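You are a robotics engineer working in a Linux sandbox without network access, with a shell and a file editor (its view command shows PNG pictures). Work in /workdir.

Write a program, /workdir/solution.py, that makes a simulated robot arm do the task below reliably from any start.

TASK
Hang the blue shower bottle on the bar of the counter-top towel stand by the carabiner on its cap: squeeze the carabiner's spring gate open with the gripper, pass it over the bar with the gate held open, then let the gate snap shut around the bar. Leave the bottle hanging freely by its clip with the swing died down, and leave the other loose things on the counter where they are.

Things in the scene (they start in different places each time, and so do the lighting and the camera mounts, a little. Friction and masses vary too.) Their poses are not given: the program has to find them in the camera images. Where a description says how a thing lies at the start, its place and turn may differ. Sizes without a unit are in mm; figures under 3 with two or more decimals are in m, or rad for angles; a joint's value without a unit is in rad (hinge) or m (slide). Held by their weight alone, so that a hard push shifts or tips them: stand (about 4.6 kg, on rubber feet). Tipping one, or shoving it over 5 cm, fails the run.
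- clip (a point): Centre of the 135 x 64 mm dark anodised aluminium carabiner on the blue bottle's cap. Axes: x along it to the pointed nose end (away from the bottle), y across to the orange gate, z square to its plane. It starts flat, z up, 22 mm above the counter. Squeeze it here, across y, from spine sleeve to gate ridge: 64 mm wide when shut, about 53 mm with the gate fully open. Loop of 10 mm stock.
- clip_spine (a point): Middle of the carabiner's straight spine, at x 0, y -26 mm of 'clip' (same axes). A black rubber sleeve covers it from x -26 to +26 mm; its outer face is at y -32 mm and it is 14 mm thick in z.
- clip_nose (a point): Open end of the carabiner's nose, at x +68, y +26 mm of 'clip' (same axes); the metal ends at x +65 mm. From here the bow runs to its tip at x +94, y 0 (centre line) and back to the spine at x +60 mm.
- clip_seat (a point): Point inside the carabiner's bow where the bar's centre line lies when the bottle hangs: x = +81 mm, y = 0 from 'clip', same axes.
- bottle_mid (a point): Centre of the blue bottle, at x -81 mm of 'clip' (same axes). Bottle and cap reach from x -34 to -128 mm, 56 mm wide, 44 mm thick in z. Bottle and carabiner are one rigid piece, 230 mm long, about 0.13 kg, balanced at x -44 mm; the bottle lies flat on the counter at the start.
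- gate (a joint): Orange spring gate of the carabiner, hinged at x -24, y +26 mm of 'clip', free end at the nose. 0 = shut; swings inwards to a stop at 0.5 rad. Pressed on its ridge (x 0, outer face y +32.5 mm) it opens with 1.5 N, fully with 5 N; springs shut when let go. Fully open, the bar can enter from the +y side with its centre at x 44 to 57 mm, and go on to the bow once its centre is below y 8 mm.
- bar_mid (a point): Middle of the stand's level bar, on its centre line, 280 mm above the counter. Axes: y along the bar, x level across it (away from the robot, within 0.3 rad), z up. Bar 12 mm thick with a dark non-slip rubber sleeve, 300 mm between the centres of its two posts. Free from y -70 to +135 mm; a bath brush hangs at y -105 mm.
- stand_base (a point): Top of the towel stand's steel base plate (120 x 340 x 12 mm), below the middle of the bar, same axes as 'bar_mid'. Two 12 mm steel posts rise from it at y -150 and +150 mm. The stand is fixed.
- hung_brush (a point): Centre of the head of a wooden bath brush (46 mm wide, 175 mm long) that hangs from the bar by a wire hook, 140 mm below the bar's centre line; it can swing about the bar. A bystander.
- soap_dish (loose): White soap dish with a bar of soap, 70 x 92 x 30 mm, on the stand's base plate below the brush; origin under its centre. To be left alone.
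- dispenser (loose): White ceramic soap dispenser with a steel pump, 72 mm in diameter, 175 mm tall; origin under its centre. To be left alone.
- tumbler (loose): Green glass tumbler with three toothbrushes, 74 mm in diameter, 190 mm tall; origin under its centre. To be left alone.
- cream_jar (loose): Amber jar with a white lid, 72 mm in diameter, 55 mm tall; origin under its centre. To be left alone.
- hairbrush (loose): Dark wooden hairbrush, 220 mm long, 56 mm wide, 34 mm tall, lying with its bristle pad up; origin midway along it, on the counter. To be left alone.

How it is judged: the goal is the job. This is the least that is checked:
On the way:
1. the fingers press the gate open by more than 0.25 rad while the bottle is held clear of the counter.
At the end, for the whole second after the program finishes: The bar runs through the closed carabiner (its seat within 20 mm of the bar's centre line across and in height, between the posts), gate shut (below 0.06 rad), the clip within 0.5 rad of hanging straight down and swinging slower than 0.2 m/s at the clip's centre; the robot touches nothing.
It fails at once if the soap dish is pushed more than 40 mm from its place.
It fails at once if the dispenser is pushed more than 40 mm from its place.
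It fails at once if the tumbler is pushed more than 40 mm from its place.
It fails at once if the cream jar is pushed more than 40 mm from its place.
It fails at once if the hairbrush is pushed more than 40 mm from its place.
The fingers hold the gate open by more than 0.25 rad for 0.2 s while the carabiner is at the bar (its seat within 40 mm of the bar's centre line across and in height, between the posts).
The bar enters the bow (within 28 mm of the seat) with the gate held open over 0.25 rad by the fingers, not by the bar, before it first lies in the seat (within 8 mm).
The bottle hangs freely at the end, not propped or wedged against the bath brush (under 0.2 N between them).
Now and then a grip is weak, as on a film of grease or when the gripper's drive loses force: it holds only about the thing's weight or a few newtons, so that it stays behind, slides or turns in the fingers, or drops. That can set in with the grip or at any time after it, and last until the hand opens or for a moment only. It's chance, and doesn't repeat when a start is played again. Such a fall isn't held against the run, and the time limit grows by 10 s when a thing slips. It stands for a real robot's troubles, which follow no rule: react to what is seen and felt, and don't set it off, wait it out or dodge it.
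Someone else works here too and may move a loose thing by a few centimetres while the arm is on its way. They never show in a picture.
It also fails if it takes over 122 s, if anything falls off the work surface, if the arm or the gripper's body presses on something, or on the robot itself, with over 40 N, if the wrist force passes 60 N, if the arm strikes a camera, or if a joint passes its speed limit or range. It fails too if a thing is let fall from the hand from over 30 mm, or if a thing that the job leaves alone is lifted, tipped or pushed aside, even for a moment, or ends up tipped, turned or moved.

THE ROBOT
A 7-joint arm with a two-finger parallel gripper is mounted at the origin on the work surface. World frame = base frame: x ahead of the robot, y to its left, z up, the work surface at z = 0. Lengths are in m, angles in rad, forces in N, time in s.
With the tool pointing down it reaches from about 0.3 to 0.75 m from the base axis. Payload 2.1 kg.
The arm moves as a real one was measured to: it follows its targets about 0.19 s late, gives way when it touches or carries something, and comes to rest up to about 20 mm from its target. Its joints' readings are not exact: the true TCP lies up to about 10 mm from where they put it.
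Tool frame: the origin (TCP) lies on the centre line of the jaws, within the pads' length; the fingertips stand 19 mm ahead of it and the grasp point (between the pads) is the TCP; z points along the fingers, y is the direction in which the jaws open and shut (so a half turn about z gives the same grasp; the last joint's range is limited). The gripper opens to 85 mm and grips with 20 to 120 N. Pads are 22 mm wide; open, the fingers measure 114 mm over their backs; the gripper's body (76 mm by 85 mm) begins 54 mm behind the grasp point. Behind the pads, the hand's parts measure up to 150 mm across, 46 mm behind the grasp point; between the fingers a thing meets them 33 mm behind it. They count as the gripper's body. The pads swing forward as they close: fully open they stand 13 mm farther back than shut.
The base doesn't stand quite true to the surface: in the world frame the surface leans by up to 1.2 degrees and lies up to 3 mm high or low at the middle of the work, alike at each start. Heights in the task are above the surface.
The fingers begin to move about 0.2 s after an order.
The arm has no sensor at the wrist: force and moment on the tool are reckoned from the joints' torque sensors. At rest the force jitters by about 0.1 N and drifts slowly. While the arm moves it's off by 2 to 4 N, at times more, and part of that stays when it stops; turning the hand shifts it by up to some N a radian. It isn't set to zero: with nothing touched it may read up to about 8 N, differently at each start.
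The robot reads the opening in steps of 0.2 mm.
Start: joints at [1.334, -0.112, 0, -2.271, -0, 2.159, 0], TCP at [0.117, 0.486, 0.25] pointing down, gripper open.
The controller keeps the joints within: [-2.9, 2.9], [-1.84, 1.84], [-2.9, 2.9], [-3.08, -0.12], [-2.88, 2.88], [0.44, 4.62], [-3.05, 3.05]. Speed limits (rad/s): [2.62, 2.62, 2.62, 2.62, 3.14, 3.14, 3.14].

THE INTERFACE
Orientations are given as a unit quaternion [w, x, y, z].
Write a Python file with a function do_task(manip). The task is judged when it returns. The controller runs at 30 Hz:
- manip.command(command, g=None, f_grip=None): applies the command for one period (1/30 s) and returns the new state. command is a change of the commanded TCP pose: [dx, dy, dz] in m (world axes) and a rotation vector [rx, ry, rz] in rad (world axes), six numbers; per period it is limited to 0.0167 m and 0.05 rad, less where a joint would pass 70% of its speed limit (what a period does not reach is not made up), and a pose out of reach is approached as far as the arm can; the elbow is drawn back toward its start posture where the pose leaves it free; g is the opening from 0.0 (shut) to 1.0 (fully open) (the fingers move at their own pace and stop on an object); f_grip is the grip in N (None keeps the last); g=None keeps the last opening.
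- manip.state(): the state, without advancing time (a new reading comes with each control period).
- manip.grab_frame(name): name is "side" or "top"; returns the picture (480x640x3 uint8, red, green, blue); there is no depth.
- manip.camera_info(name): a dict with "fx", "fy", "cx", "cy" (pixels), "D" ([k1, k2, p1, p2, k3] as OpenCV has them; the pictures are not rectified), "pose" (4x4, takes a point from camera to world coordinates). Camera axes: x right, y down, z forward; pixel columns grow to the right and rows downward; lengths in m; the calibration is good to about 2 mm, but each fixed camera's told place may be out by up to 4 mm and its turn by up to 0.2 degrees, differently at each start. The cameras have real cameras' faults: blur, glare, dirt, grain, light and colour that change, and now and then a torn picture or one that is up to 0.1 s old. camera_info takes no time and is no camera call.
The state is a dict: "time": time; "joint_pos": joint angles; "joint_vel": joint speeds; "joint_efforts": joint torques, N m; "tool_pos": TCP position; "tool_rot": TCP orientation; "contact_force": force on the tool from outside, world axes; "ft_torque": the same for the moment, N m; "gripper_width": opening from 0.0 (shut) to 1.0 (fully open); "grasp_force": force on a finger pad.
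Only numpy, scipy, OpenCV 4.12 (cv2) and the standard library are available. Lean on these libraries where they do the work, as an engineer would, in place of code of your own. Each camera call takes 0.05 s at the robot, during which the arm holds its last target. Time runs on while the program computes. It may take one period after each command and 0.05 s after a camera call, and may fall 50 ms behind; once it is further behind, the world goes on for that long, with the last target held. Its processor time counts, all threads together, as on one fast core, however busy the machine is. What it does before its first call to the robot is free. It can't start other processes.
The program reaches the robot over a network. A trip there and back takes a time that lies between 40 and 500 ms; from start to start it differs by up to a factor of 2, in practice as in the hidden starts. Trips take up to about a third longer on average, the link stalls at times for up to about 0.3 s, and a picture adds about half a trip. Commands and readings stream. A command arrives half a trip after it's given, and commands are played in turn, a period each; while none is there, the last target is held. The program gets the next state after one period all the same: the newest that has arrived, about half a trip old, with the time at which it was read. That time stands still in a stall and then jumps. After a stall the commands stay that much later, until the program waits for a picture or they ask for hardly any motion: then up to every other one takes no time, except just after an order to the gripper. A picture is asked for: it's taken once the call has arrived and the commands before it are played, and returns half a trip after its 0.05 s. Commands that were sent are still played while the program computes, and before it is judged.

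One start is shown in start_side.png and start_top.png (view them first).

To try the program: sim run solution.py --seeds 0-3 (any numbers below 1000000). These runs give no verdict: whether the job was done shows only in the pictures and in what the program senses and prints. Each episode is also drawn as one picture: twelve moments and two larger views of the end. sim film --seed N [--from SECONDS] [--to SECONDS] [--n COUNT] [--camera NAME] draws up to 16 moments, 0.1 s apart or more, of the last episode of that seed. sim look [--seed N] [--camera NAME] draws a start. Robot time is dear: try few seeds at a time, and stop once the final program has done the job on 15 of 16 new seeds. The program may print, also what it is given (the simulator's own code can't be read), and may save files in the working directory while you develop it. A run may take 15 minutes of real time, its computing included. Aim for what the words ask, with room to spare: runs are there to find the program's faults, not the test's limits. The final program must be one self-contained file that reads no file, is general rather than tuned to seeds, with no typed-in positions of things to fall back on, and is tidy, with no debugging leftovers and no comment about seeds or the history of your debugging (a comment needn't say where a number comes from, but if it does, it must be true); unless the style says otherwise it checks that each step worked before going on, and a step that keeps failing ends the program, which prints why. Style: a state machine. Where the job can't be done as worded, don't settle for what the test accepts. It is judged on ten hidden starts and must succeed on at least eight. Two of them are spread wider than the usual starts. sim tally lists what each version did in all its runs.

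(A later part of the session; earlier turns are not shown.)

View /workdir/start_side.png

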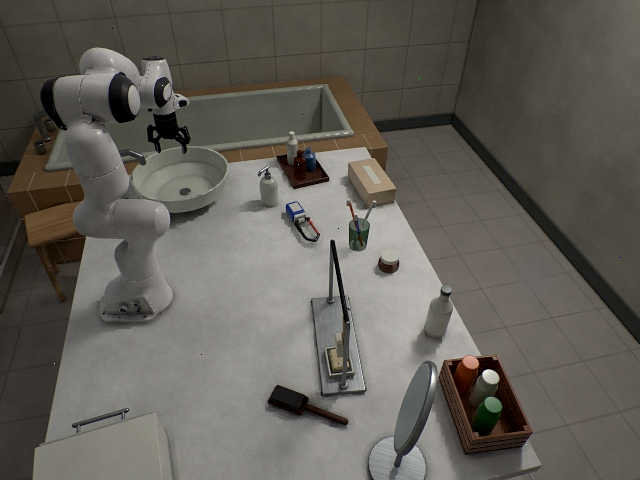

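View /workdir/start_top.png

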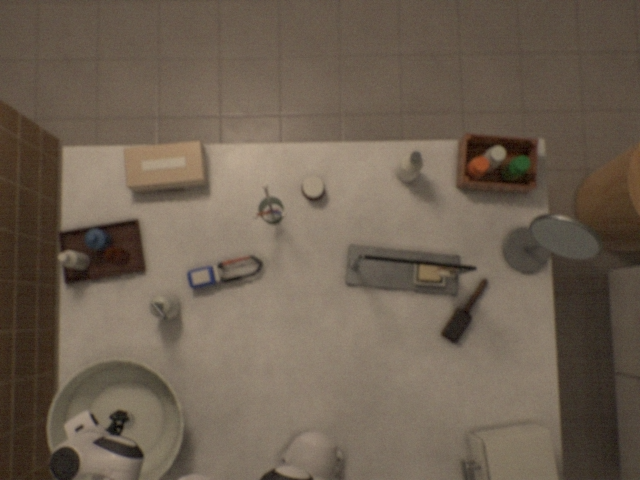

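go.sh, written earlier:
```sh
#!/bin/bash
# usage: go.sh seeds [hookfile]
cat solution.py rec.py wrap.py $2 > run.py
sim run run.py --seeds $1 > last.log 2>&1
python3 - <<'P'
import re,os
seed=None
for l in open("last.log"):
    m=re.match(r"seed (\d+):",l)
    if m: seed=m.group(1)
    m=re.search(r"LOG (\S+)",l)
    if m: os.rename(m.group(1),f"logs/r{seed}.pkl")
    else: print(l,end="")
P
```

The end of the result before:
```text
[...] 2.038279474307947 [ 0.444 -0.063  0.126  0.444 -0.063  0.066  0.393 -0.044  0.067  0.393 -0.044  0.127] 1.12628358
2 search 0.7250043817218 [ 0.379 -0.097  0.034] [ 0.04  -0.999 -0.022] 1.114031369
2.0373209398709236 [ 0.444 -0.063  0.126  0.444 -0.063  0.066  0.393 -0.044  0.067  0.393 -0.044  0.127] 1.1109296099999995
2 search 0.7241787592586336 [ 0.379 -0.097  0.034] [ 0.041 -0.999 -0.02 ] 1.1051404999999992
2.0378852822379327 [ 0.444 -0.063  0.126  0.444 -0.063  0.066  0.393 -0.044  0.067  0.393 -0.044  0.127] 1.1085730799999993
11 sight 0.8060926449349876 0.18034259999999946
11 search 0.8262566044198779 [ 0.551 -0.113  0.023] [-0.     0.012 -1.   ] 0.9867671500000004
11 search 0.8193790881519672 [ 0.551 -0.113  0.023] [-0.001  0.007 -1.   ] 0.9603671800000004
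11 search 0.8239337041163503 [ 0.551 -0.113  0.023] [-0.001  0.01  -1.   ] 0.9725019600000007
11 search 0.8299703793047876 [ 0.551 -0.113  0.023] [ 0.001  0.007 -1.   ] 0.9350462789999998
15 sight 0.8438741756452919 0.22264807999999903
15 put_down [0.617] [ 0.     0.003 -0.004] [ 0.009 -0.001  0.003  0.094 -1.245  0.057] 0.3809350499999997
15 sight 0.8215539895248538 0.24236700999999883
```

```bash
cd /workdir; sed -i 's/(.15, .3, .45, .6),/(.15, .3, .45),/' solution.py; sed -i 's/^    else: print(l,end="")/    elif "fit_hanging" not in l and "printed" not in l: print(re.sub(r"err \\[([^\\]]*)\\]",lambda m:"err %.0f"%sum(float(x)**2 for x in m.group(1).split()[:3])**.5,l),end="")/' go.sh
python3 mkhook.py '[((566,200),"line_up",.2,85,.5),((556,-155),"lower",1.,62,0),((513,267),"carry",2.2,85,.5),((463,-169),"line_up",.3,61,.5)]' > hook.py; ./go.sh 2,3,5,6 hook.py
```

```text
seed 2: ran (75.48 s, 5.61 s of it while the program computed)
  peaks (forces smoothed over 0.04 s; joint_speed as a share of its limit): {'wrist_N': 13.72, 'joint_speed': 0.32}; upsets: ['bottle was moved 19 mm at 6.3 s']
            fit_lying seen 0.86 at [ 622.2 -149.7   21.5] up 1.00
      1.1 survey    w 85.1 err 2 shift [0. 0. 0.] F 2.3
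            plan_grasp room 0.93 (0, False) stand [566.3 199.8] -0.14
      7.0 approach  w 85.1 err 7 shift [0. 0. 0.] F 3.2
            fit_lying seen 0.81 at [ 639.1 -157.5   21.3] up 1.00
      8.3 sight     w 85.1 err 10 shift [ 2.9  5.2 -0. ] F 2.1 tilt 0 lag 16
     12.4 straddle  w 85.1 err 20 shift [ 2.9  5.2 -0. ] F 2.3
     15.8 feel_counter w 85.1 err 14 shift [ 3.9  7.7 -3.3] F 12.6
     19.4 grasp     w 49.4 err 2 shift [ 3.9  7.7 -3.3] F 6.3
     23.4 carry     w 49.4 err 7 shift [ 3.9  7.7 -3.3] F 4.7 (1, -0.02, 0.65, 0.3, 0, False)
            fit_held score [60. 44.]
     24.6 aim       w 49.4 err 7 shift [-0.4  5.7 -5.7] F 3.7 (1, -0.02, 0.65, 0.3, 0, False) grip [ -2.7  -2.   -0.3   7.  -16.6  15. ]
       HOOK loosen ('line_up', 0.2, 85, 0.5) 25.575
       HOOK restore
     26.2 line_up   w 60.1 err 31 shift [-0.4  5.7 -5.7] F 1.2
    26.2 s, line_up: the fingers are 60 mm apart, not holding the gate open
     28.5 back_out  w 0.0 err 13 shift [-0.4  5.7 -5.7] F 2.5
    The bottle has slipped out of the fingers.
     30.1 check_hold w 85.1 err 13 shift [-0.4  5.7 -5.7] F 2.7
            fit_lying seen 0.77 at [ 392.7 -110.6   23.7] up -1.00
     31.5 search    w 85.1 err 12 shift [-0.4  5.7 -5.7] F 2.2
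            plan_grasp room 0.93 (0, False) stand [566.3 199.8] -0.14
     37.1 approach  w 85.1 err 3 shift [-0.4  5.7 -5.7] F 3.0
            fit_lying seen 0.76 at [ 392.9 -110.6   23.7] up -1.00
     38.4 sight     w 85.1 err 4 shift [ 3.4  8.6 -5.7] F 1.6 tilt 0 lag 16
     41.5 straddle  w 85.1 err 21 shift [ 3.4  8.6 -5.7] F 2.5
     44.1 grasp     w 49.4 err 3 shift [ 3.4  8.6 -5.7] F 6.8
     49.0 carry     w 49.4 err 12 shift [ 3.4  8.6 -5.7] F 10.3 (1, -0.02, 0.65, 0.45, 0.4, True)
            fit_held score [60. 51.]
     50.4 aim       w 49.4 err 9 shift [-0.8  1.1 -4.6] F 1.8 (1, -0.02, 0.65, 0.45, 0.4, True) grip [ -5.5   0.6   4.8  29.1  -8.8 -25.6]
     54.3 line_up   w 49.4 err 2 shift [-0.8  1.1 -4.6] F 1.9
     58.4 thread    w 49.4 err 7 shift [-0.8  1.1 -4.6] F 2.7 bar [62.5  7.2]
            fit_held score [59. 49.]
     59.7 confirm   w 49.4 err 2 shift [ 0.   1.6 -5.6] F 1.5 grip [ -5.5  -0.    3.7  39.4  -8.9 -10. ] bar [63.9  2.9]
     66.1 lower     w 49.4 err 2 shift [ 0.   1.6 -5.6] F 2.5 bar [74.6  0.8]
     69.9 release   w 85.1 err 4 shift [ 0.   1.6 -5.6] F 2.9
    The bottle hangs still on the bar.
     73.8 watch     w 85.1 err 4 shift [ 0.   1.6 -5.6] F 3.0
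seed 3: ran (55.23 s, 3.07 s of it while the program computed)
  peaks (forces smoothed over 0.04 s; joint_speed as a share of its limit): {'wrist_N': 14.5, 'joint_speed': 0.27}; upsets: ['bottle was moved 25 mm at 5.6 s']
            fit_lying seen 0.79 at [457.2 188.2  20.8] up 1.00
      1.5 survey    w 85.1 err 2 shift [0. 0. 0.] F 1.7
            plan_grasp room 1.09 (0, False) stand [ 556.1 -155. ] 0.15
      7.1 approach  w 85.1 err 6 shift [0. 0. 0.] F 4.4
            fit_lying seen 0.58 at [445.2 210.4  20.8] up 1.00
      8.9 sight     w 85.1 err 6 shift [-4.3 -4.3 -0. ] F 2.8 tilt 0 lag 21
     12.7 straddle  w 85.1 err 28 shift [-4.3 -4.3 -0. ] F 1.9
     16.2 feel_counter w 85.1 err 14 shift [-3.9 -0.7 -3.2] F 15.1
     20.2 grasp     w 49.4 err 2 shift [-3.9 -0.7 -3.2] F 11.5
     24.8 carry     w 49.4 err 8 shift [-3.9 -0.7 -3.2] F 4.7 (1, -0.02, 0.65, 0.15, 0, False)
            fit_held score [57. 39.]
     26.5 aim       w 49.4 err 6 shift [-2.5  0.9 -3.4] F 0.8 (1, -0.02, 0.65, 0.3, 0, False) grip [-1.3 -2.1  0.5 81.1 -9.  -1. ]
     31.9 line_up   w 49.4 err 2 shift [-2.5  0.9 -3.4] F 1.7
     36.1 thread    w 49.4 err 5 shift [-2.5  0.9 -3.4] F 2.1 bar [62.  -4.9]
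            fit_held score [55. 34.]
     37.8 confirm   w 49.4 err 0 shift [-2.9  1.  -3. ] F 1.3 grip [-2.  -3.  -0.  80.2 -6.1 -3.9] bar [66.6  0.3]
       HOOK loosen ('lower', 1.0, 62, 0) 39.425
     45.2 lower     w 62.0 err 4 shift [-2.9  1.  -3. ] F 2.9 bar [72.5  0.7]
     49.3 release   w 85.1 err 6 shift [-2.9  1.  -3. ] F 2.4
    The bottle hangs still on the bar.
     53.5 watch     w 85.1 err 6 shift [-2.9  1.  -3. ] F 2.4
seed 5: ran (49.48 s, 9.17 s of it while the program computed)
  peaks (forces smoothed over 0.04 s; joint_speed as a share of its limit): {'wrist_N': 16.01, 'joint_speed': 0.27}
            fit_lying seen 0.91 at [ 456.3 -103.9   23.7] up 1.00
      1.3 survey    w 85.1 err 2 shift [0. 0. 0.] F 1.6
            plan_grasp room 0.93 (0, False) stand [513.2 267.4] -0.08
      7.3 approach  w 85.1 err 6 shift [0. 0. 0.] F 4.6
            fit_lying seen 0.78 at [ 456.5 -103.6   23.7] up 1.00
      8.9 sight     w 85.1 err 6 shift [-2.9  4.6 -0. ] F 3.7 tilt 0 lag 18
     12.4 straddle  w 85.1 err 25 shift [-2.9  4.6 -0. ] F 2.2
     15.5 feel_counter w 85.1 err 14 shift [-2.6  6.7 -2.6] F 17.5
     19.3 grasp     w 48.9 err 3 shift [-2.6  6.7 -2.6] F 12.7
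       HOOK loosen ('carry', 2.2, 85, 0.5) 21.5333
       HOOK restore
     22.3 carry     w 59.6 err 99 shift [-2.6  6.7 -2.6] F 3.6 (1, -0.02, 0.65, 0.15, 0, False)
    22.3 s, carry: the fingers are 60 mm apart, not holding the gate open
     23.0 check_hold w 43.7 err 11 shift [-2.6  6.7 -2.6]
     24.0 put_down  w 0.0 err 6 shift [-2.6  6.7 -2.6] F 1.6
    The bottle has slipped out of the fingers.
     25.6 check_hold w 85.1 err 6 shift [-2.6  6.7 -2.6] F 1.0
            fit_lying seen 0.76 at [214.8  10.3  37.2] up -0.02
     27.1 search    w 85.1 err 6 shift [-2.6  6.7 -2.6] F 0.7
            plan_grasp room -0.31 (0.3, False) stand [513.2 267.4] -0.08
            plan_grasp room -0.40 (0.3, False) stand [513.2 267.4] -0.08
     27.1 tip_over  w 85.1 err 6 shift [-2.6  6.7 -2.6]
    27.1 s, tip_over: there is no room to tip the bottle off its side
     33.0 park      w 85.1 err 4 shift [-2.6  6.7 -2.6] F 3.0
            fit_lying seen 0.79 at [214.7  10.8  36.9] up -0.01
     34.5 search    w 85.1 err 3 shift [-2.6  6.7 -2.6] F 1.6
            plan_grasp room -0.27 (0.3, False) stand [513.2 267.4] -0.08
            plan_grasp room -0.43 (0.3, False) stand [513.2 267.4] -0.08
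     34.5 tip_over  w 85.1 err 3 shift [-2.6  6.7 -2.6]
    34.5 s, tip_over: there is no room to tip the bottle off its side
     38.7 park      w 85.1 err 5 shift [-2.6  6.7 -2.6] F 0.7
            fit_lying seen 0.79 at [214.7  10.8  36.9] up -0.01
     40.4 search    w 85.1 err 6 shift [-2.6  6.7 -2.6] F 0.7
            plan_grasp room -0.27 (0.3, False) stand [513.2 267.4] -0.08
            plan_grasp room -0.43 (0.3, False) stand [513.2 267.4] -0.08
     40.4 tip_over  w 85.1 err 6 shift [-2.6  6.7 -2.6]
    40.4 s, tip_over: there is no room to tip the bottle off its side
     44.4 park      w 85.1 err 6 shift [-2.6  6.7 -2.6] F 0.6
            fit_lying seen 0.79 at [214.7  10.9  36.9] up -0.01
     45.9 search    w 85.1 err 6 shift [-2.6  6.7 -2.6] F 0.5
            plan_grasp room -0.27 (0.3, False) stand [513.2 267.4] -0.08
            plan_grasp room -0.44 (0.3, False) stand [513.2 267.4] -0.08
     45.9 tip_over  w 85.1 err 6 shift [-2.6  6.7 -2.6]
    45.9 s, tip_over: there is no room to tip the bottle off its side
    Giving up: tip_over keeps failing.
seed 6: ran (97.93 s, 6.51 s of it while the program computed)
  peaks (forces smoothed over 0.04 s; joint_speed as a share of its limit): {'wrist_N': 13.01, 'joint_speed': 0.36}
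            fit_lying seen 0.87 at [582.  230.9  18.4] up 1.00
      1.7 survey    w 85.1 err 2 shift [0. 0. 0.] F 2.3
            plan_grasp room 0.77 (0, False) stand [ 463.2 -169. ] 0.07
      7.1 approach  w 85.1 err 7 shift [0. 0. 0.] F 3.8
            fit_lying seen 0.79 at [582.3 231.7  18.4] up 1.00
      8.8 sight     w 85.1 err 9 shift [-6.5 -3.7 -0. ] F 2.2 tilt 0 lag 21
     13.2 straddle  w 85.1 err 31 shift [-6.5 -3.7 -0. ] F 1.9
     16.7 feel_counter w 85.1 err 14 shift [-5.6  1.  -4.2] F 13.4
     20.7 grasp     w 49.9 err 3 shift [-5.6  1.  -4.2] F 11.8
     25.6 carry     w 49.8 err 9 shift [-5.6  1.  -4.2] F 5.7 (1, -0.02, 0.5, 0.3, 0, False)
            fit_held score [70. 47.]
     27.5 aim       w 49.8 err 8 shift [-3.7  0.1  0.3] F 3.2 (1, -0.02, 0.5, 0.3, 0, False) grip [ -1.5   2.3  -2.    2.  -12.   16.4]
       HOOK loosen ('line_up', 0.3, 61, 0.5) 28.7333
       HOOK restore
     29.5 line_up   w 56.8 err 44 shift [-3.7  0.1  0.3] F 2.0
    29.5 s, line_up: the fingers are 57 mm apart, not holding the gate open
     32.8 back_out  w 49.6 err 6 shift [-3.7  0.1  0.3] F 1.9
     32.8 check_hold w 49.6 err 6 shift [-3.7  0.1  0.3]
     34.2 carry     w 49.6 err 4 shift [-3.7  0.1  0.3] F 2.3 (1, -0.02, 0.5, 0.3, 0, False)
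            fit_held score [59. 45.]
    The bottle sits badly in the fingers; taking it anew.
     36.0 aim       w 49.6 err 5 shift [-2.5 -2.7  1.2] F 1.9 (1, -0.02, 0.5, 0.3, 0, False) grip [    2.2     0.4    -4.1   135.1 -1237.5    38. ]
            fit_held score [70.]
     47.6 put_down  w 49.6 err 14 shift [-2.5 -2.7  1.2] F 12.3
     51.0 rise      w 85.1 err 6 shift [-2.5 -2.7  1.2] F 9.9
            fit_lying seen 0.79 at [573.1 231.1  18.5] up 1.00
     52.8 sight     w 85.1 err 5 shift [-7.2 -4.4  1.2] F 0.9 tilt 0 lag 21
     57.0 straddle  w 85.1 err 26 shift [-7.2 -4.4  1.2] F 3.7
     59.3 grasp     w 49.2 err 5 shift [-7.2 -4.4  1.2] F 13.3
     64.2 carry     w 49.2 err 6 shift [-7.2 -4.4  1.2] F 6.6 (1, -0.02, 0.5, 0.3, 0, False)
            fit_held score [66. 46.]
     66.1 aim       w 49.2 err 6 shift [-3.9 -0.3 -0.6] F 5.1 (1, -0.02, 0.5, 0.3, 0, False) grip [ -4.1   1.1   4.   10.1 -28.9  39. ]
     70.7 line_up   w 49.2 err 2 shift [-3.9 -0.3 -0.6] F 2.1
     74.9 thread    w 49.2 err 6 shift [-3.9 -0.3 -0.6] F 1.8 bar [60.5 -5.4]
            fit_held score [55. 39.]
     76.8 confirm   w 49.2 err 1 shift [-4.5 -1.2 -0.7] F 1.3 grip [ -4.9   1.1   4.6  16.6 -21.8  45.5] bar [66.4 -1.1]
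     84.3 lower     w 49.2 err 1 shift [-4.5 -1.2 -0.7] F 3.1 bar [76.3 -0.2]
     88.4 release   w 85.1 err 8 shift [-4.5 -1.2 -0.7] F 2.5
    The bottle hangs still on the bar.
     96.1 watch     w 85.1 err 8 shift [-4.5 -1.2 -0.7] F 1.1
seed 2 drawn, picture: /workdir/pics/film_33_2.png
seed 3 drawn, picture: /workdir/pics/film_33_3.png
seed 5 drawn, picture: /workdir/pics/film_33_5.png
seed 6 drawn, picture: /workdir/pics/film_33_6.png
4 run
```

```bash
cd /workdir; python3 - <<'E'
s=open("solution.py").read()
def rep(a,b):
    global s
    assert a in s,a
    s=s.replace(a,b)
rep("        self.felt_counter = False\n","        self.felt_shift = None              # the hand's shift as found by touching the counter\n")
rep("self.grasp if self.felt_counter else self.feel_counter","self.feel_counter if self.felt_shift is None else self.grasp")
rep("self.felt_counter = True","self.felt_shift = arm.shift")
rep('''        views, arm = self.look(), self.arm
        hidden = self.all_that_hides()
''','''        views, arm = self.look(), self.arm
        if self.felt_shift is not None:
            arm.add_shift(self.felt_shift - arm.shift)
        hidden = self.all_that_hides()
''')
open("solution.py","w").write(s)
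E
./go.sh 20-27
```

```text
seed 20: ran (53.3 s, 4.15 s of it while the program computed)
  peaks (forces smoothed over 0.04 s; joint_speed as a share of its limit): {'wrist_N': 11.05, 'joint_speed': 0.26}; upsets: ['bottle was moved 26 mm at 5.8 s']
            fit_lying seen 0.91 at [558.7 243.8  18.6] up 1.00
      1.0 survey    w 85.1 err 2 shift [0. 0. 0.] F 2.2
            plan_grasp room 1.07 (0, True) stand [ 461.2 -237.7] 0.11
      6.9 approach  w 85.1 err 7 shift [0. 0. 0.] F 6.1
            fit_lying seen 0.87 at [536.8 261.4  18.8] up 1.00
      8.1 sight     w 85.1 err 8 shift [-8.4 -5.6 -0. ] F 5.0 tilt 0 lag 15
     11.8 straddle  w 85.1 err 20 shift [-8.4 -5.6 -0. ] F 2.4
     14.9 feel_counter w 85.1 err 14 shift [-7.5 -0.6 -4.2] F 11.4
     18.5 grasp     w 49.9 err 2 shift [-7.5 -0.6 -4.2] F 3.9
     23.0 carry     w 49.6 err 10 shift [-7.5 -0.6 -4.2] F 7.2 (-1, -0.02, 0.65, 0.3, 0.15, False)
            fit_held score [66. 41.]
     24.4 aim       w 49.6 err 8 shift [-7.  -0.8 -4.6] F 4.7 (-1, -0.02, 0.65, 0.3, 0.4, False) grip [  2.7  -0.7   1.  -57.3 -86.2  39.1]
     30.0 line_up   w 49.6 err 2 shift [-7.  -0.8 -4.6] F 2.8
     34.1 thread    w 49.6 err 5 shift [-7.  -0.8 -4.6] F 2.8 bar [61.2 -1. ]
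            fit_held score [65. 38.]
     35.3 confirm   w 49.6 err 2 shift [-6.7 -0.1 -3.7] F 2.1 grip [  2.   -1.2   0.5 -55.7 -83.7  49.6] bar [65.8 -3.7]
     42.2 lower     w 49.6 err 1 shift [-6.7 -0.1 -3.7] F 3.2 bar [75.5  2. ]
     45.9 release   w 85.1 err 3 shift [-6.7 -0.1 -3.7] F 3.2
    The bottle hangs still on the bar.
     51.7 watch     w 85.1 err 2 shift [-6.7 -0.1 -3.7] F 1.8
seed 21: ran (56.13 s, 3.76 s of it while the program computed)
  peaks (forces smoothed over 0.04 s; joint_speed as a share of its limit): {'wrist_N': 16.09, 'joint_speed': 0.24}
            fit_lying seen 0.88 at [ 524.  -177.    23.3] up 1.00
      1.4 survey    w 85.1 err 2 shift [0. 0. 0.] F 2.1
            plan_grasp room 1.09 (0, False) stand [512.4 245.6] -0.15
      8.2 approach  w 85.1 err 6 shift [0. 0. 0.] F 3.5
            fit_lying seen 0.69 at [ 524.2 -177.6   23.3] up 1.00
      9.8 sight     w 85.1 err 9 shift [ 0.5  8.7 -0. ] F 2.0 tilt 0 lag 19
     13.7 straddle  w 85.1 err 28 shift [ 0.5  8.7 -0. ] F 2.0
     17.0 feel_counter w 85.1 err 14 shift [ 1.1 11.2 -3.3] F 15.7
     20.9 grasp     w 49.6 err 3 shift [ 1.1 11.2 -3.3] F 11.3
     26.0 carry     w 49.6 err 5 shift [ 1.1 11.2 -3.3] F 3.6 (1, -0.02, 0.65, 0.45, 0, False)
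            fit_held score [74. 44.]
     27.6 aim       w 49.6 err 5 shift [-2.   9.  -1.4] F 2.3 (1, -0.02, 0.65, 0.45, 0, False) grip [-2.8 -1.2 -1.1 37.7  8.7 17.5]
     32.1 line_up   w 49.6 err 1 shift [-2.   9.  -1.4] F 1.9
     36.3 thread    w 49.6 err 7 shift [-2.   9.  -1.4] F 2.5 bar [60.4  3.1]
            fit_held score [58. 42.]
     37.8 confirm   w 49.6 err 3 shift [-1.3  8.1 -2.3] F 1.4 grip [-2.8 -1.7  0.2 41.8  8.4  2.4] bar [63.1  0.6]
     44.6 lower     w 49.6 err 3 shift [-1.3  8.1 -2.3] F 2.9 bar [74.1  0.4]
     48.6 release   w 85.1 err 2 shift [-1.3  8.1 -2.3] F 3.4
    The bottle hangs still on the bar.
     54.4 watch     w 85.1 err 2 shift [-1.3  8.1 -2.3] F 2.2
seed 22: ran (54.41 s, 3.92 s of it while the program computed)
  peaks (forces smoothed over 0.04 s; joint_speed as a share of its limit): {'wrist_N': 10.05, 'joint_speed': 0.32}
            fit_lying seen 0.87 at [563.6  49.3  20.5] up 1.00
      1.2 survey    w 85.1 err 2 shift [0. 0. 0.] F 3.9
            plan_grasp room 1.07 (0, True) stand [ 458.3 -228.2] 0.19
      6.4 approach  w 85.1 err 5 shift [0. 0. 0.] F 3.0
            fit_lying seen 0.85 at [562.7  52.2  20.5] up 1.00
      8.2 sight     w 85.1 err 8 shift [-4.6  5.2 -0. ] F 1.7 tilt 0 lag 18
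     12.4 straddle  w 85.1 err 22 shift [-4.6  5.2 -0. ] F 2.2
     15.6 feel_counter w 85.1 err 14 shift [-4.   8.1 -3.1] F 11.6
     19.4 grasp     w 49.4 err 4 shift [-4.   8.1 -3.1] F 9.7
     23.4 carry     w 49.4 err 10 shift [-4.   8.1 -3.1] F 13.1 (-1, -0.02, 0.65, 0.3, 0.15, False)
            fit_held score [57. 39.]
     25.0 aim       w 49.4 err 6 shift [-6.1  4.5 -5.5] F 2.3 (-1, -0.02, 0.65, 0.3, 0.4, False) grip [   2.1   -0.3   -0.3  -38.4 -117.7   81.7]
     30.7 line_up   w 49.4 err 3 shift [-6.1  4.5 -5.5] F 2.7
     34.9 thread    w 49.4 err 7 shift [-6.1  4.5 -5.5] F 2.3 bar [59.8  0.1]
            fit_held score [55. 35.]
     36.3 confirm   w 49.4 err 3 shift [-5.6  4.4 -4.9] F 1.0 grip [   1.8   -1.3   -0.5  -42.1 -113.8   79.5] bar [64.7 -2.6]
     43.2 lower     w 49.4 err 1 shift [-5.6  4.4 -4.9] F 2.1 bar [77.4  1.7]
     47.1 release   w 85.1 err 3 shift [-5.6  4.4 -4.9] F 2.1
    The bottle hangs still on the bar.
     52.7 watch     w 85.1 err 0 shift [-5.6  4.4 -4.9] F 1.7
seed 23: ran (55.57 s, 3.4 s of it while the program computed)
  peaks (forces smoothed over 0.04 s; joint_speed as a share of its limit): {'wrist_N': 10.83, 'joint_speed': 0.28}; upsets: ['bottle was moved 27 mm at 6.6 s']
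            fit_lying seen 0.87 at [ 477.3 -252.1   24.9] up 1.00
      1.3 survey    w 85.1 err 2 shift [0. 0. 0.] F 2.1
            plan_grasp room 0.52 (-0.2, False) stand [641.  191.6] -0.13
      7.7 approach  w 85.1 err 4 shift [0. 0. 0.] F 5.8
            fit_lying seen 0.85 at [ 500.7 -235.2   24.4] up 1.00
      9.5 sight     w 85.1 err 9 shift [-0.4  2.8 -0. ] F 3.9 tilt -0.2 lag 19
     13.8 straddle  w 85.1 err 28 shift [-0.4  2.8 -0. ] F 2.2
     17.0 feel_counter w 85.1 err 12 shift [-0.3  3.2 -0.6] F 12.1
     20.8 grasp     w 49.2 err 3 shift [-0.3  3.2 -0.6] F 11.7
     24.5 carry     w 49.2 err 12 shift [-0.3  3.2 -0.6] F 5.0 (1, -0.02, 0.65, 0.15, 0, False)
            fit_held score [62. 45.]
     26.1 aim       w 49.2 err 7 shift [-3.9  2.1 -5.4] F 4.3 (1, 0.01, 0.65, 0.15, 0, False) grip [ -2.9  -2.5   1.5   2.4 -18.4  47.1]
     32.0 line_up   w 49.2 err 3 shift [-3.9  2.1 -5.4] F 2.7
     36.2 thread    w 49.2 err 5 shift [-3.9  2.1 -5.4] F 2.5 bar [61.3  2.3]
            fit_held score [74. 43.]
     37.8 confirm   w 49.2 err 3 shift [-2.5  2.3 -7.1] F 1.5 grip [ -3.4  -3.7   1.2  -6.8 -12.1  48.7] bar [63.2 -4.8]
     45.8 lower     w 49.2 err 4 shift [-2.5  2.3 -7.1] F 3.1 bar [78.1  2.1]
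     49.8 release   w 85.1 err 3 shift [-2.5  2.3 -7.1] F 3.4
    The bottle hangs still on the bar.
     53.9 watch     w 85.1 err 3 shift [-2.5  2.3 -7.1] F 0.9
seed 24: ran (51.9 s, 4.38 s of it while the program computed)
  peaks (forces smoothed over 0.04 s; joint_speed as a share of its limit): {'wrist_N': 15.86, 'joint_speed': 0.27}; upsets: ['bottle was moved 35 mm at 5.0 s']
            fit_lying seen 0.84 at [481.4 242.2  19.8] up 1.00
      1.0 survey    w 85.1 err 2 shift [0. 0. 0.] F 1.4
            plan_grasp room 1.07 (0, True) stand [ 463.2 -274.7] 0.11
      6.0 approach  w 85.1 err 6 shift [0. 0. 0.] F 3.5
            fit_lying seen 0.68 at [448.9 229.3  20.5] up 1.00
      7.2 sight     w 85.1 err 7 shift [-9.7  6.9  0. ] F 1.3 tilt 0 lag 15
     11.4 straddle  w 85.1 err 18 shift [-9.7  6.9  0. ] F 2.7
     14.3 feel_counter w 85.1 err 14 shift [-9.4 10.7 -3.4] F 15.1
     17.9 grasp     w 49.4 err 2 shift [-9.4 10.7 -3.4] F 7.2
     22.3 carry     w 49.1 err 10 shift [-9.4 10.7 -3.4] F 11.8 (-1, -0.02, 0.65, 0.3, 0.15, False)
            fit_held score [54. 39.]
     23.6 aim       w 49.1 err 8 shift [-7.7 12.1 -9.4] F 2.2 (-1, -0.02, 0.65, 0.3, 0.4, False) grip [   0.3    0.2   -1.4   -3.5 -128.6   39.4]
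     28.5 line_up   w 49.1 err 2 shift [-7.7 12.1 -9.4] F 2.9
     32.5 thread    w 49.1 err 5 shift [-7.7 12.1 -9.4] F 2.4 bar [61.4 -0.5]
            fit_held score [51. 37.]
     33.7 confirm   w 49.1 err 2 shift [-7.  12.2 -9.9] F 2.5 grip [  -0.3    0.6   -1.4   -1.1 -125.8   48.5] bar [66.9 -3.9]
     40.1 lower     w 49.1 err 2 shift [-7.  12.2 -9.9] F 2.4 bar [76.7 -0.4]
     43.9 release   w 85.1 err 1 shift [-7.  12.2 -9.9] F 2.2
    The bottle hangs still on the bar.
     50.3 watch     w 85.1 err 1 shift [-7.  12.2 -9.9] F 1.4
seed 25: ran (55.92 s, 3.24 s of it while the program computed)
  peaks (forces smoothed over 0.04 s; joint_speed as a share of its limit): {'wrist_N': 11.46, 'joint_speed': 0.27}
            fit_lying seen 0.84 at [ 520.8 -365.7   25.3] up 1.00
      1.2 survey    w 85.1 err 2 shift [0. 0. 0.] F 2.3
            plan_grasp room 1.09 (0, False) stand [482.5 159.9] 0.02
      7.8 approach  w 85.1 err 7 shift [0. 0. 0.] F 3.9
            fit_lying seen 0.73 at [ 520.2 -364.8   25.3] up 1.00
      9.3 sight     w 85.1 err 10 shift [-5.   5.7 -0. ] F 2.0 tilt 0 lag 17
     13.2 straddle  w 85.1 err 24 shift [-5.   5.7 -0. ] F 1.3
     16.4 feel_counter w 85.1 err 14 shift [-4.4  7.8 -3.4] F 13.4
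     20.1 grasp     w 49.2 err 3 shift [-4.4  7.8 -3.4] F 7.5
     25.4 carry     w 49.2 err 8 shift [-4.4  7.8 -3.4] F 3.4 (1, -0.02, 0.65, 0.15, 0, False)
            fit_held score [67. 38.]
     26.8 aim       w 49.2 err 7 shift [-9.8  1.2 -2.9] F 1.6 (1, -0.02, 0.65, 0.15, 0, False) grip [-2.9 -1.1  0.7 38.1 -8.9 33.8]
     31.0 line_up   w 49.2 err 2 shift [-9.8  1.2 -2.9] F 2.6
     35.1 thread    w 49.2 err 8 shift [-9.8  1.2 -2.9] F 2.7 bar [59.8  5.1]
            fit_held score [67. 37.]
     36.7 confirm   w 49.2 err 2 shift [-10.1   0.6  -2.9] F 1.8 grip [-3.2 -1.8  0.2 51.2 -1.  23.7] bar [64.2 -0.5]
     44.7 lower     w 49.2 err 6 shift [-10.1   0.6  -2.9] F 2.7 bar [70.4 -0.3]
     48.8 release   w 85.1 err 4 shift [-10.1   0.6  -2.9] F 3.3
    The bottle hangs still on the bar.
     54.3 watch     w 85.1 err 2 shift [-10.1   0.6  -2.9] F 1.4
seed 26: ran (99.36 s, 12.11 s of it while the program computed)
  peaks (forces smoothed over 0.04 s; joint_speed as a share of its limit): {'wrist_N': 22.17, 'joint_speed': 0.54}
            fit_lying seen 0.91 at [585.9 -76.2  21.4] up 1.00
      1.0 survey    w 85.1 err 2 shift [0. 0. 0.] F 1.4
            plan_grasp room 0.70 (0.3, False) stand [491.1 200.7] 0.22
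      6.8 approach  w 85.1 err 8 shift [0. 0. 0.] F 3.4
            fit_lying seen 0.86 at [587.4 -75.4  21.4] up 1.00
      8.0 sight     w 85.1 err 10 shift [-5.5  4.4 -0. ] F 1.2 tilt 0.3 lag 15
     12.1 straddle  w 85.1 err 17 shift [-5.5  4.4 -0. ] F 1.7
     14.7 feel_counter w 85.1 err 11 shift [-5.   5.9 -1.7] F 8.9
     18.3 grasp     w 50.1 err 3 shift [-5.   5.9 -1.7] F 5.5
     22.2 carry     w 49.8 err 19 shift [-5.   5.9 -1.7] F 11.6 (1, -0.02, 0.65, 0.45, 0, False)
            fit_held score [61. 49.]
    The bottle sits badly in the fingers; taking it anew.
     23.3 aim       w 49.8 err 18 shift [-8.   0.7 -4.5] F 11.1 (1, -0.02, 0.65, 0.45, 0, False) grip [ -3.   -0.9   0.2  -9.9 249.5   9.7]
     26.2 put_down  w 49.4 err 149 shift [-8.   0.7 -4.5] F 25.2
    26.2 s, put_down: the hand met 23 N
            fit_held score [73.]
     34.0 put_down  w 49.2 err 57 shift [-8.   0.7 -4.5] F 9.3
     37.1 rise      w 85.1 err 23 shift [-8.   0.7 -4.5] F 13.1
            fit_lying seen 0.12 at [572.2 -65.7  21.5] up 1.00
     38.5 sight     w 85.1 err 21 shift [-5.   5.9 -1.7] F 10.5 tilt 0.3 lag 15
    38.5 s, sight: the bottle is no longer where it lay
            fit_lying seen 0.26 at [681.5 704.4  25.4] up 0.04
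     40.3 search    w 85.1 err 21 shift [-5.   5.9 -1.7] F 10.3
    40.3 s, search: the bottle is not seen lying on the counter
     46.6 park      w 85.1 err 11 shift [-5.   5.9 -1.7] F 11.0
            fit_lying seen 0.81 at [587.3 -27.6  23.1] up 1.00
     47.7 search    w 85.1 err 8 shift [-5.   5.9 -1.7] F 6.0
            plan_grasp room 0.44 (0.3, False) stand [491.1 200.7] 0.22
     53.7 approach  w 85.1 err 8 shift [-5.   5.9 -1.7] F 3.7
            fit_lying seen 0.84 at [587.9 -28.   23.1] up 1.00
     55.0 sight     w 85.1 err 6 shift [-3.6  8.9 -1.7] F 2.8 tilt 0.3 lag 15
     59.0 straddle  w 85.1 err 18 shift [-3.6  8.9 -1.7] F 2.9
     60.7 grasp     w 49.6 err 6 shift [-3.6  8.9 -1.7] F 6.7
     65.7 carry     w 48.6 err 13 shift [-3.6  8.9 -1.7] F 21.7 (1, -0.02, 0.65, 0.45, 0, False)
            fit_held score [62. 39.]
    The bottle sits badly in the fingers; taking it anew.
     66.8 aim       w 48.6 err 13 shift [-7.8  0.2 -3.4] F 8.0 (1, -0.02, 0.65, 0.45, 0, False) grip [ -5.6  -0.2  -8.3   6.9 548.1 -14.5]
            fit_held score [37.]
     76.2 put_down  w 43.2 err 12 shift [-7.8  0.2 -3.4] F 17.2
     79.4 rise      w 85.1 err 11 shift [-7.8  0.2 -3.4] F 9.6
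            fit_lying seen 0.84 at [580.6 -18.2  23.1] up 1.00
     80.5 sight     w 85.1 err 11 shift [-5.   5.9 -1.7] F 9.2 tilt 0.3 lag 15
            plan_grasp room -0.36 (-0.2, True) stand [491.1 200.7] 0.22
     80.5 approach  w 85.1 err 11 shift [-5.   5.9 -1.7]
    80.5 s, approach: there is no room to take the bottle and hang it
     86.0 park      w 85.1 err 2 shift [-5.   5.9 -1.7] F 2.8
            fit_lying seen 0.87 at [580.1 -17.5  22.1] up 1.00
     87.2 search    w 85.1 err 3 shift [-5.   5.9 -1.7] F 1.6
            plan_grasp room -0.58 (-0.2, True) stand [491.1 200.7] 0.22
     87.2 approach  w 85.1 err 3 shift [-5.   5.9 -1.7]
    87.2 s, approach: there is no room to take the bottle and hang it
     90.6 park      w 85.1 err 5 shift [-5.   5.9 -1.7] F 1.4
            fit_lying seen 0.87 at [580.  -17.5  22.3] up 1.00
     91.8 search    w 85.1 err 5 shift [-5.   5.9 -1.7] F 1.4
            plan_grasp room -0.55 (-0.2, True) stand [491.1 200.7] 0.22
     91.8 approach  w 85.1 err 5 shift [-5.   5.9 -1.7]
    91.8 s, approach: there is no room to take the bottle and hang it
     95.1 park      w 85.1 err 5 shift [-5.   5.9 -1.7] F 0.6
            fit_lying seen 0.87 at [580.  -17.6  22.3] up 1.00
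     96.3 search    w 85.1 err 5 shift [-5.   5.9 -1.7] F 0.5
            plan_grasp room -0.55 (-0.2, True) stand [491.1 200.7] 0.22
     96.3 approach  w 85.1 err 5 shift [-5.   5.9 -1.7]
    96.3 s, approach: there is no room to take the bottle and hang it
    Giving up: approach keeps failing.
seed 27: ran (51.79 s, 2.99 s of it while the program computed)
  peaks (forces smoothed over 0.04 s; joint_speed as a share of its limit): {'wrist_N': 10.24, 'joint_speed': 0.32}; upsets: ['bottle was moved 32 mm at 5.3 s']
            fit_lying seen 0.90 at [580.3 129.7  19.4] up 1.00
      1.3 survey    w 85.1 err 2 shift [0. 0. 0.] F 0.9
            plan_grasp room 1.09 (0, False) stand [ 602.4 -220.7] -0.01
      6.3 approach  w 85.1 err 6 shift [0. 0. 0.] F 4.0
            fit_lying seen 0.88 at [556.3 149.9  19.6] up 1.00
      8.0 sight     w 85.1 err 9 shift [ 1.6  0.1 -0. ] F 2.4 tilt 0 lag 19
     12.3 straddle  w 85.1 err 24 shift [ 1.6  0.1 -0. ] F 2.2
     15.4 feel_counter w 85.1 err 14 shift [ 2.3  3.3 -3. ] F 10.9
     19.3 grasp     w 50.1 err 2 shift [ 2.3  3.3 -3. ] F 7.9
     23.1 carry     w 50.1 err 8 shift [ 2.3  3.3 -3. ] F 4.1 (1, -0.02, 0.65, 0.15, 0, False)
            fit_held score [59. 40.]
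     24.6 aim       w 50.1 err 6 shift [ 0.9  1.1 -4.8] F 2.0 (1, -0.02, 0.65, 0.15, 0, False) grip [ -1.4  -3.   -0.   52.7  14.4 -28. ]
     29.4 line_up   w 50.1 err 1 shift [ 0.9  1.1 -4.8] F 2.4
     33.5 thread    w 50.1 err 5 shift [ 0.9  1.1 -4.8] F 2.4 bar [62.7 -6.4]
            fit_held score [54. 36.]
     35.0 confirm   w 50.1 err 1 shift [ 1.1  1.  -5. ] F 2.5 grip [ -2.4  -3.8  -0.6  40.3  18.  -25. ] bar [66.6 -1.8]
     42.3 lower     w 50.1 err 1 shift [ 1.1  1.  -5. ] F 2.3 bar [76.4 -1.1]
     46.5 release   w 85.1 err 6 shift [ 1.1  1.  -5. ] F 2.6
    The bottle hangs still on the bar.
     50.1 watch     w 85.1 err 4 shift [ 1.1  1.  -5. ] F 1.4
seed 20 drawn, picture: /workdir/pics/film_41_20.png
seed 21 drawn, picture: /workdir/pics/film_41_21.png
seed 22 drawn, picture: /workdir/pics/film_41_22.png
seed 23 drawn, picture: /workdir/pics/film_41_23.png
seed 24 drawn, picture: /workdir/pics/film_41_24.png
seed 25 drawn, picture: /workdir/pics/film_41_25.png
seed 26 drawn, picture: /workdir/pics/film_41_26.png
seed 27 drawn, picture: /workdir/pics/film_41_27.png
8 run
```

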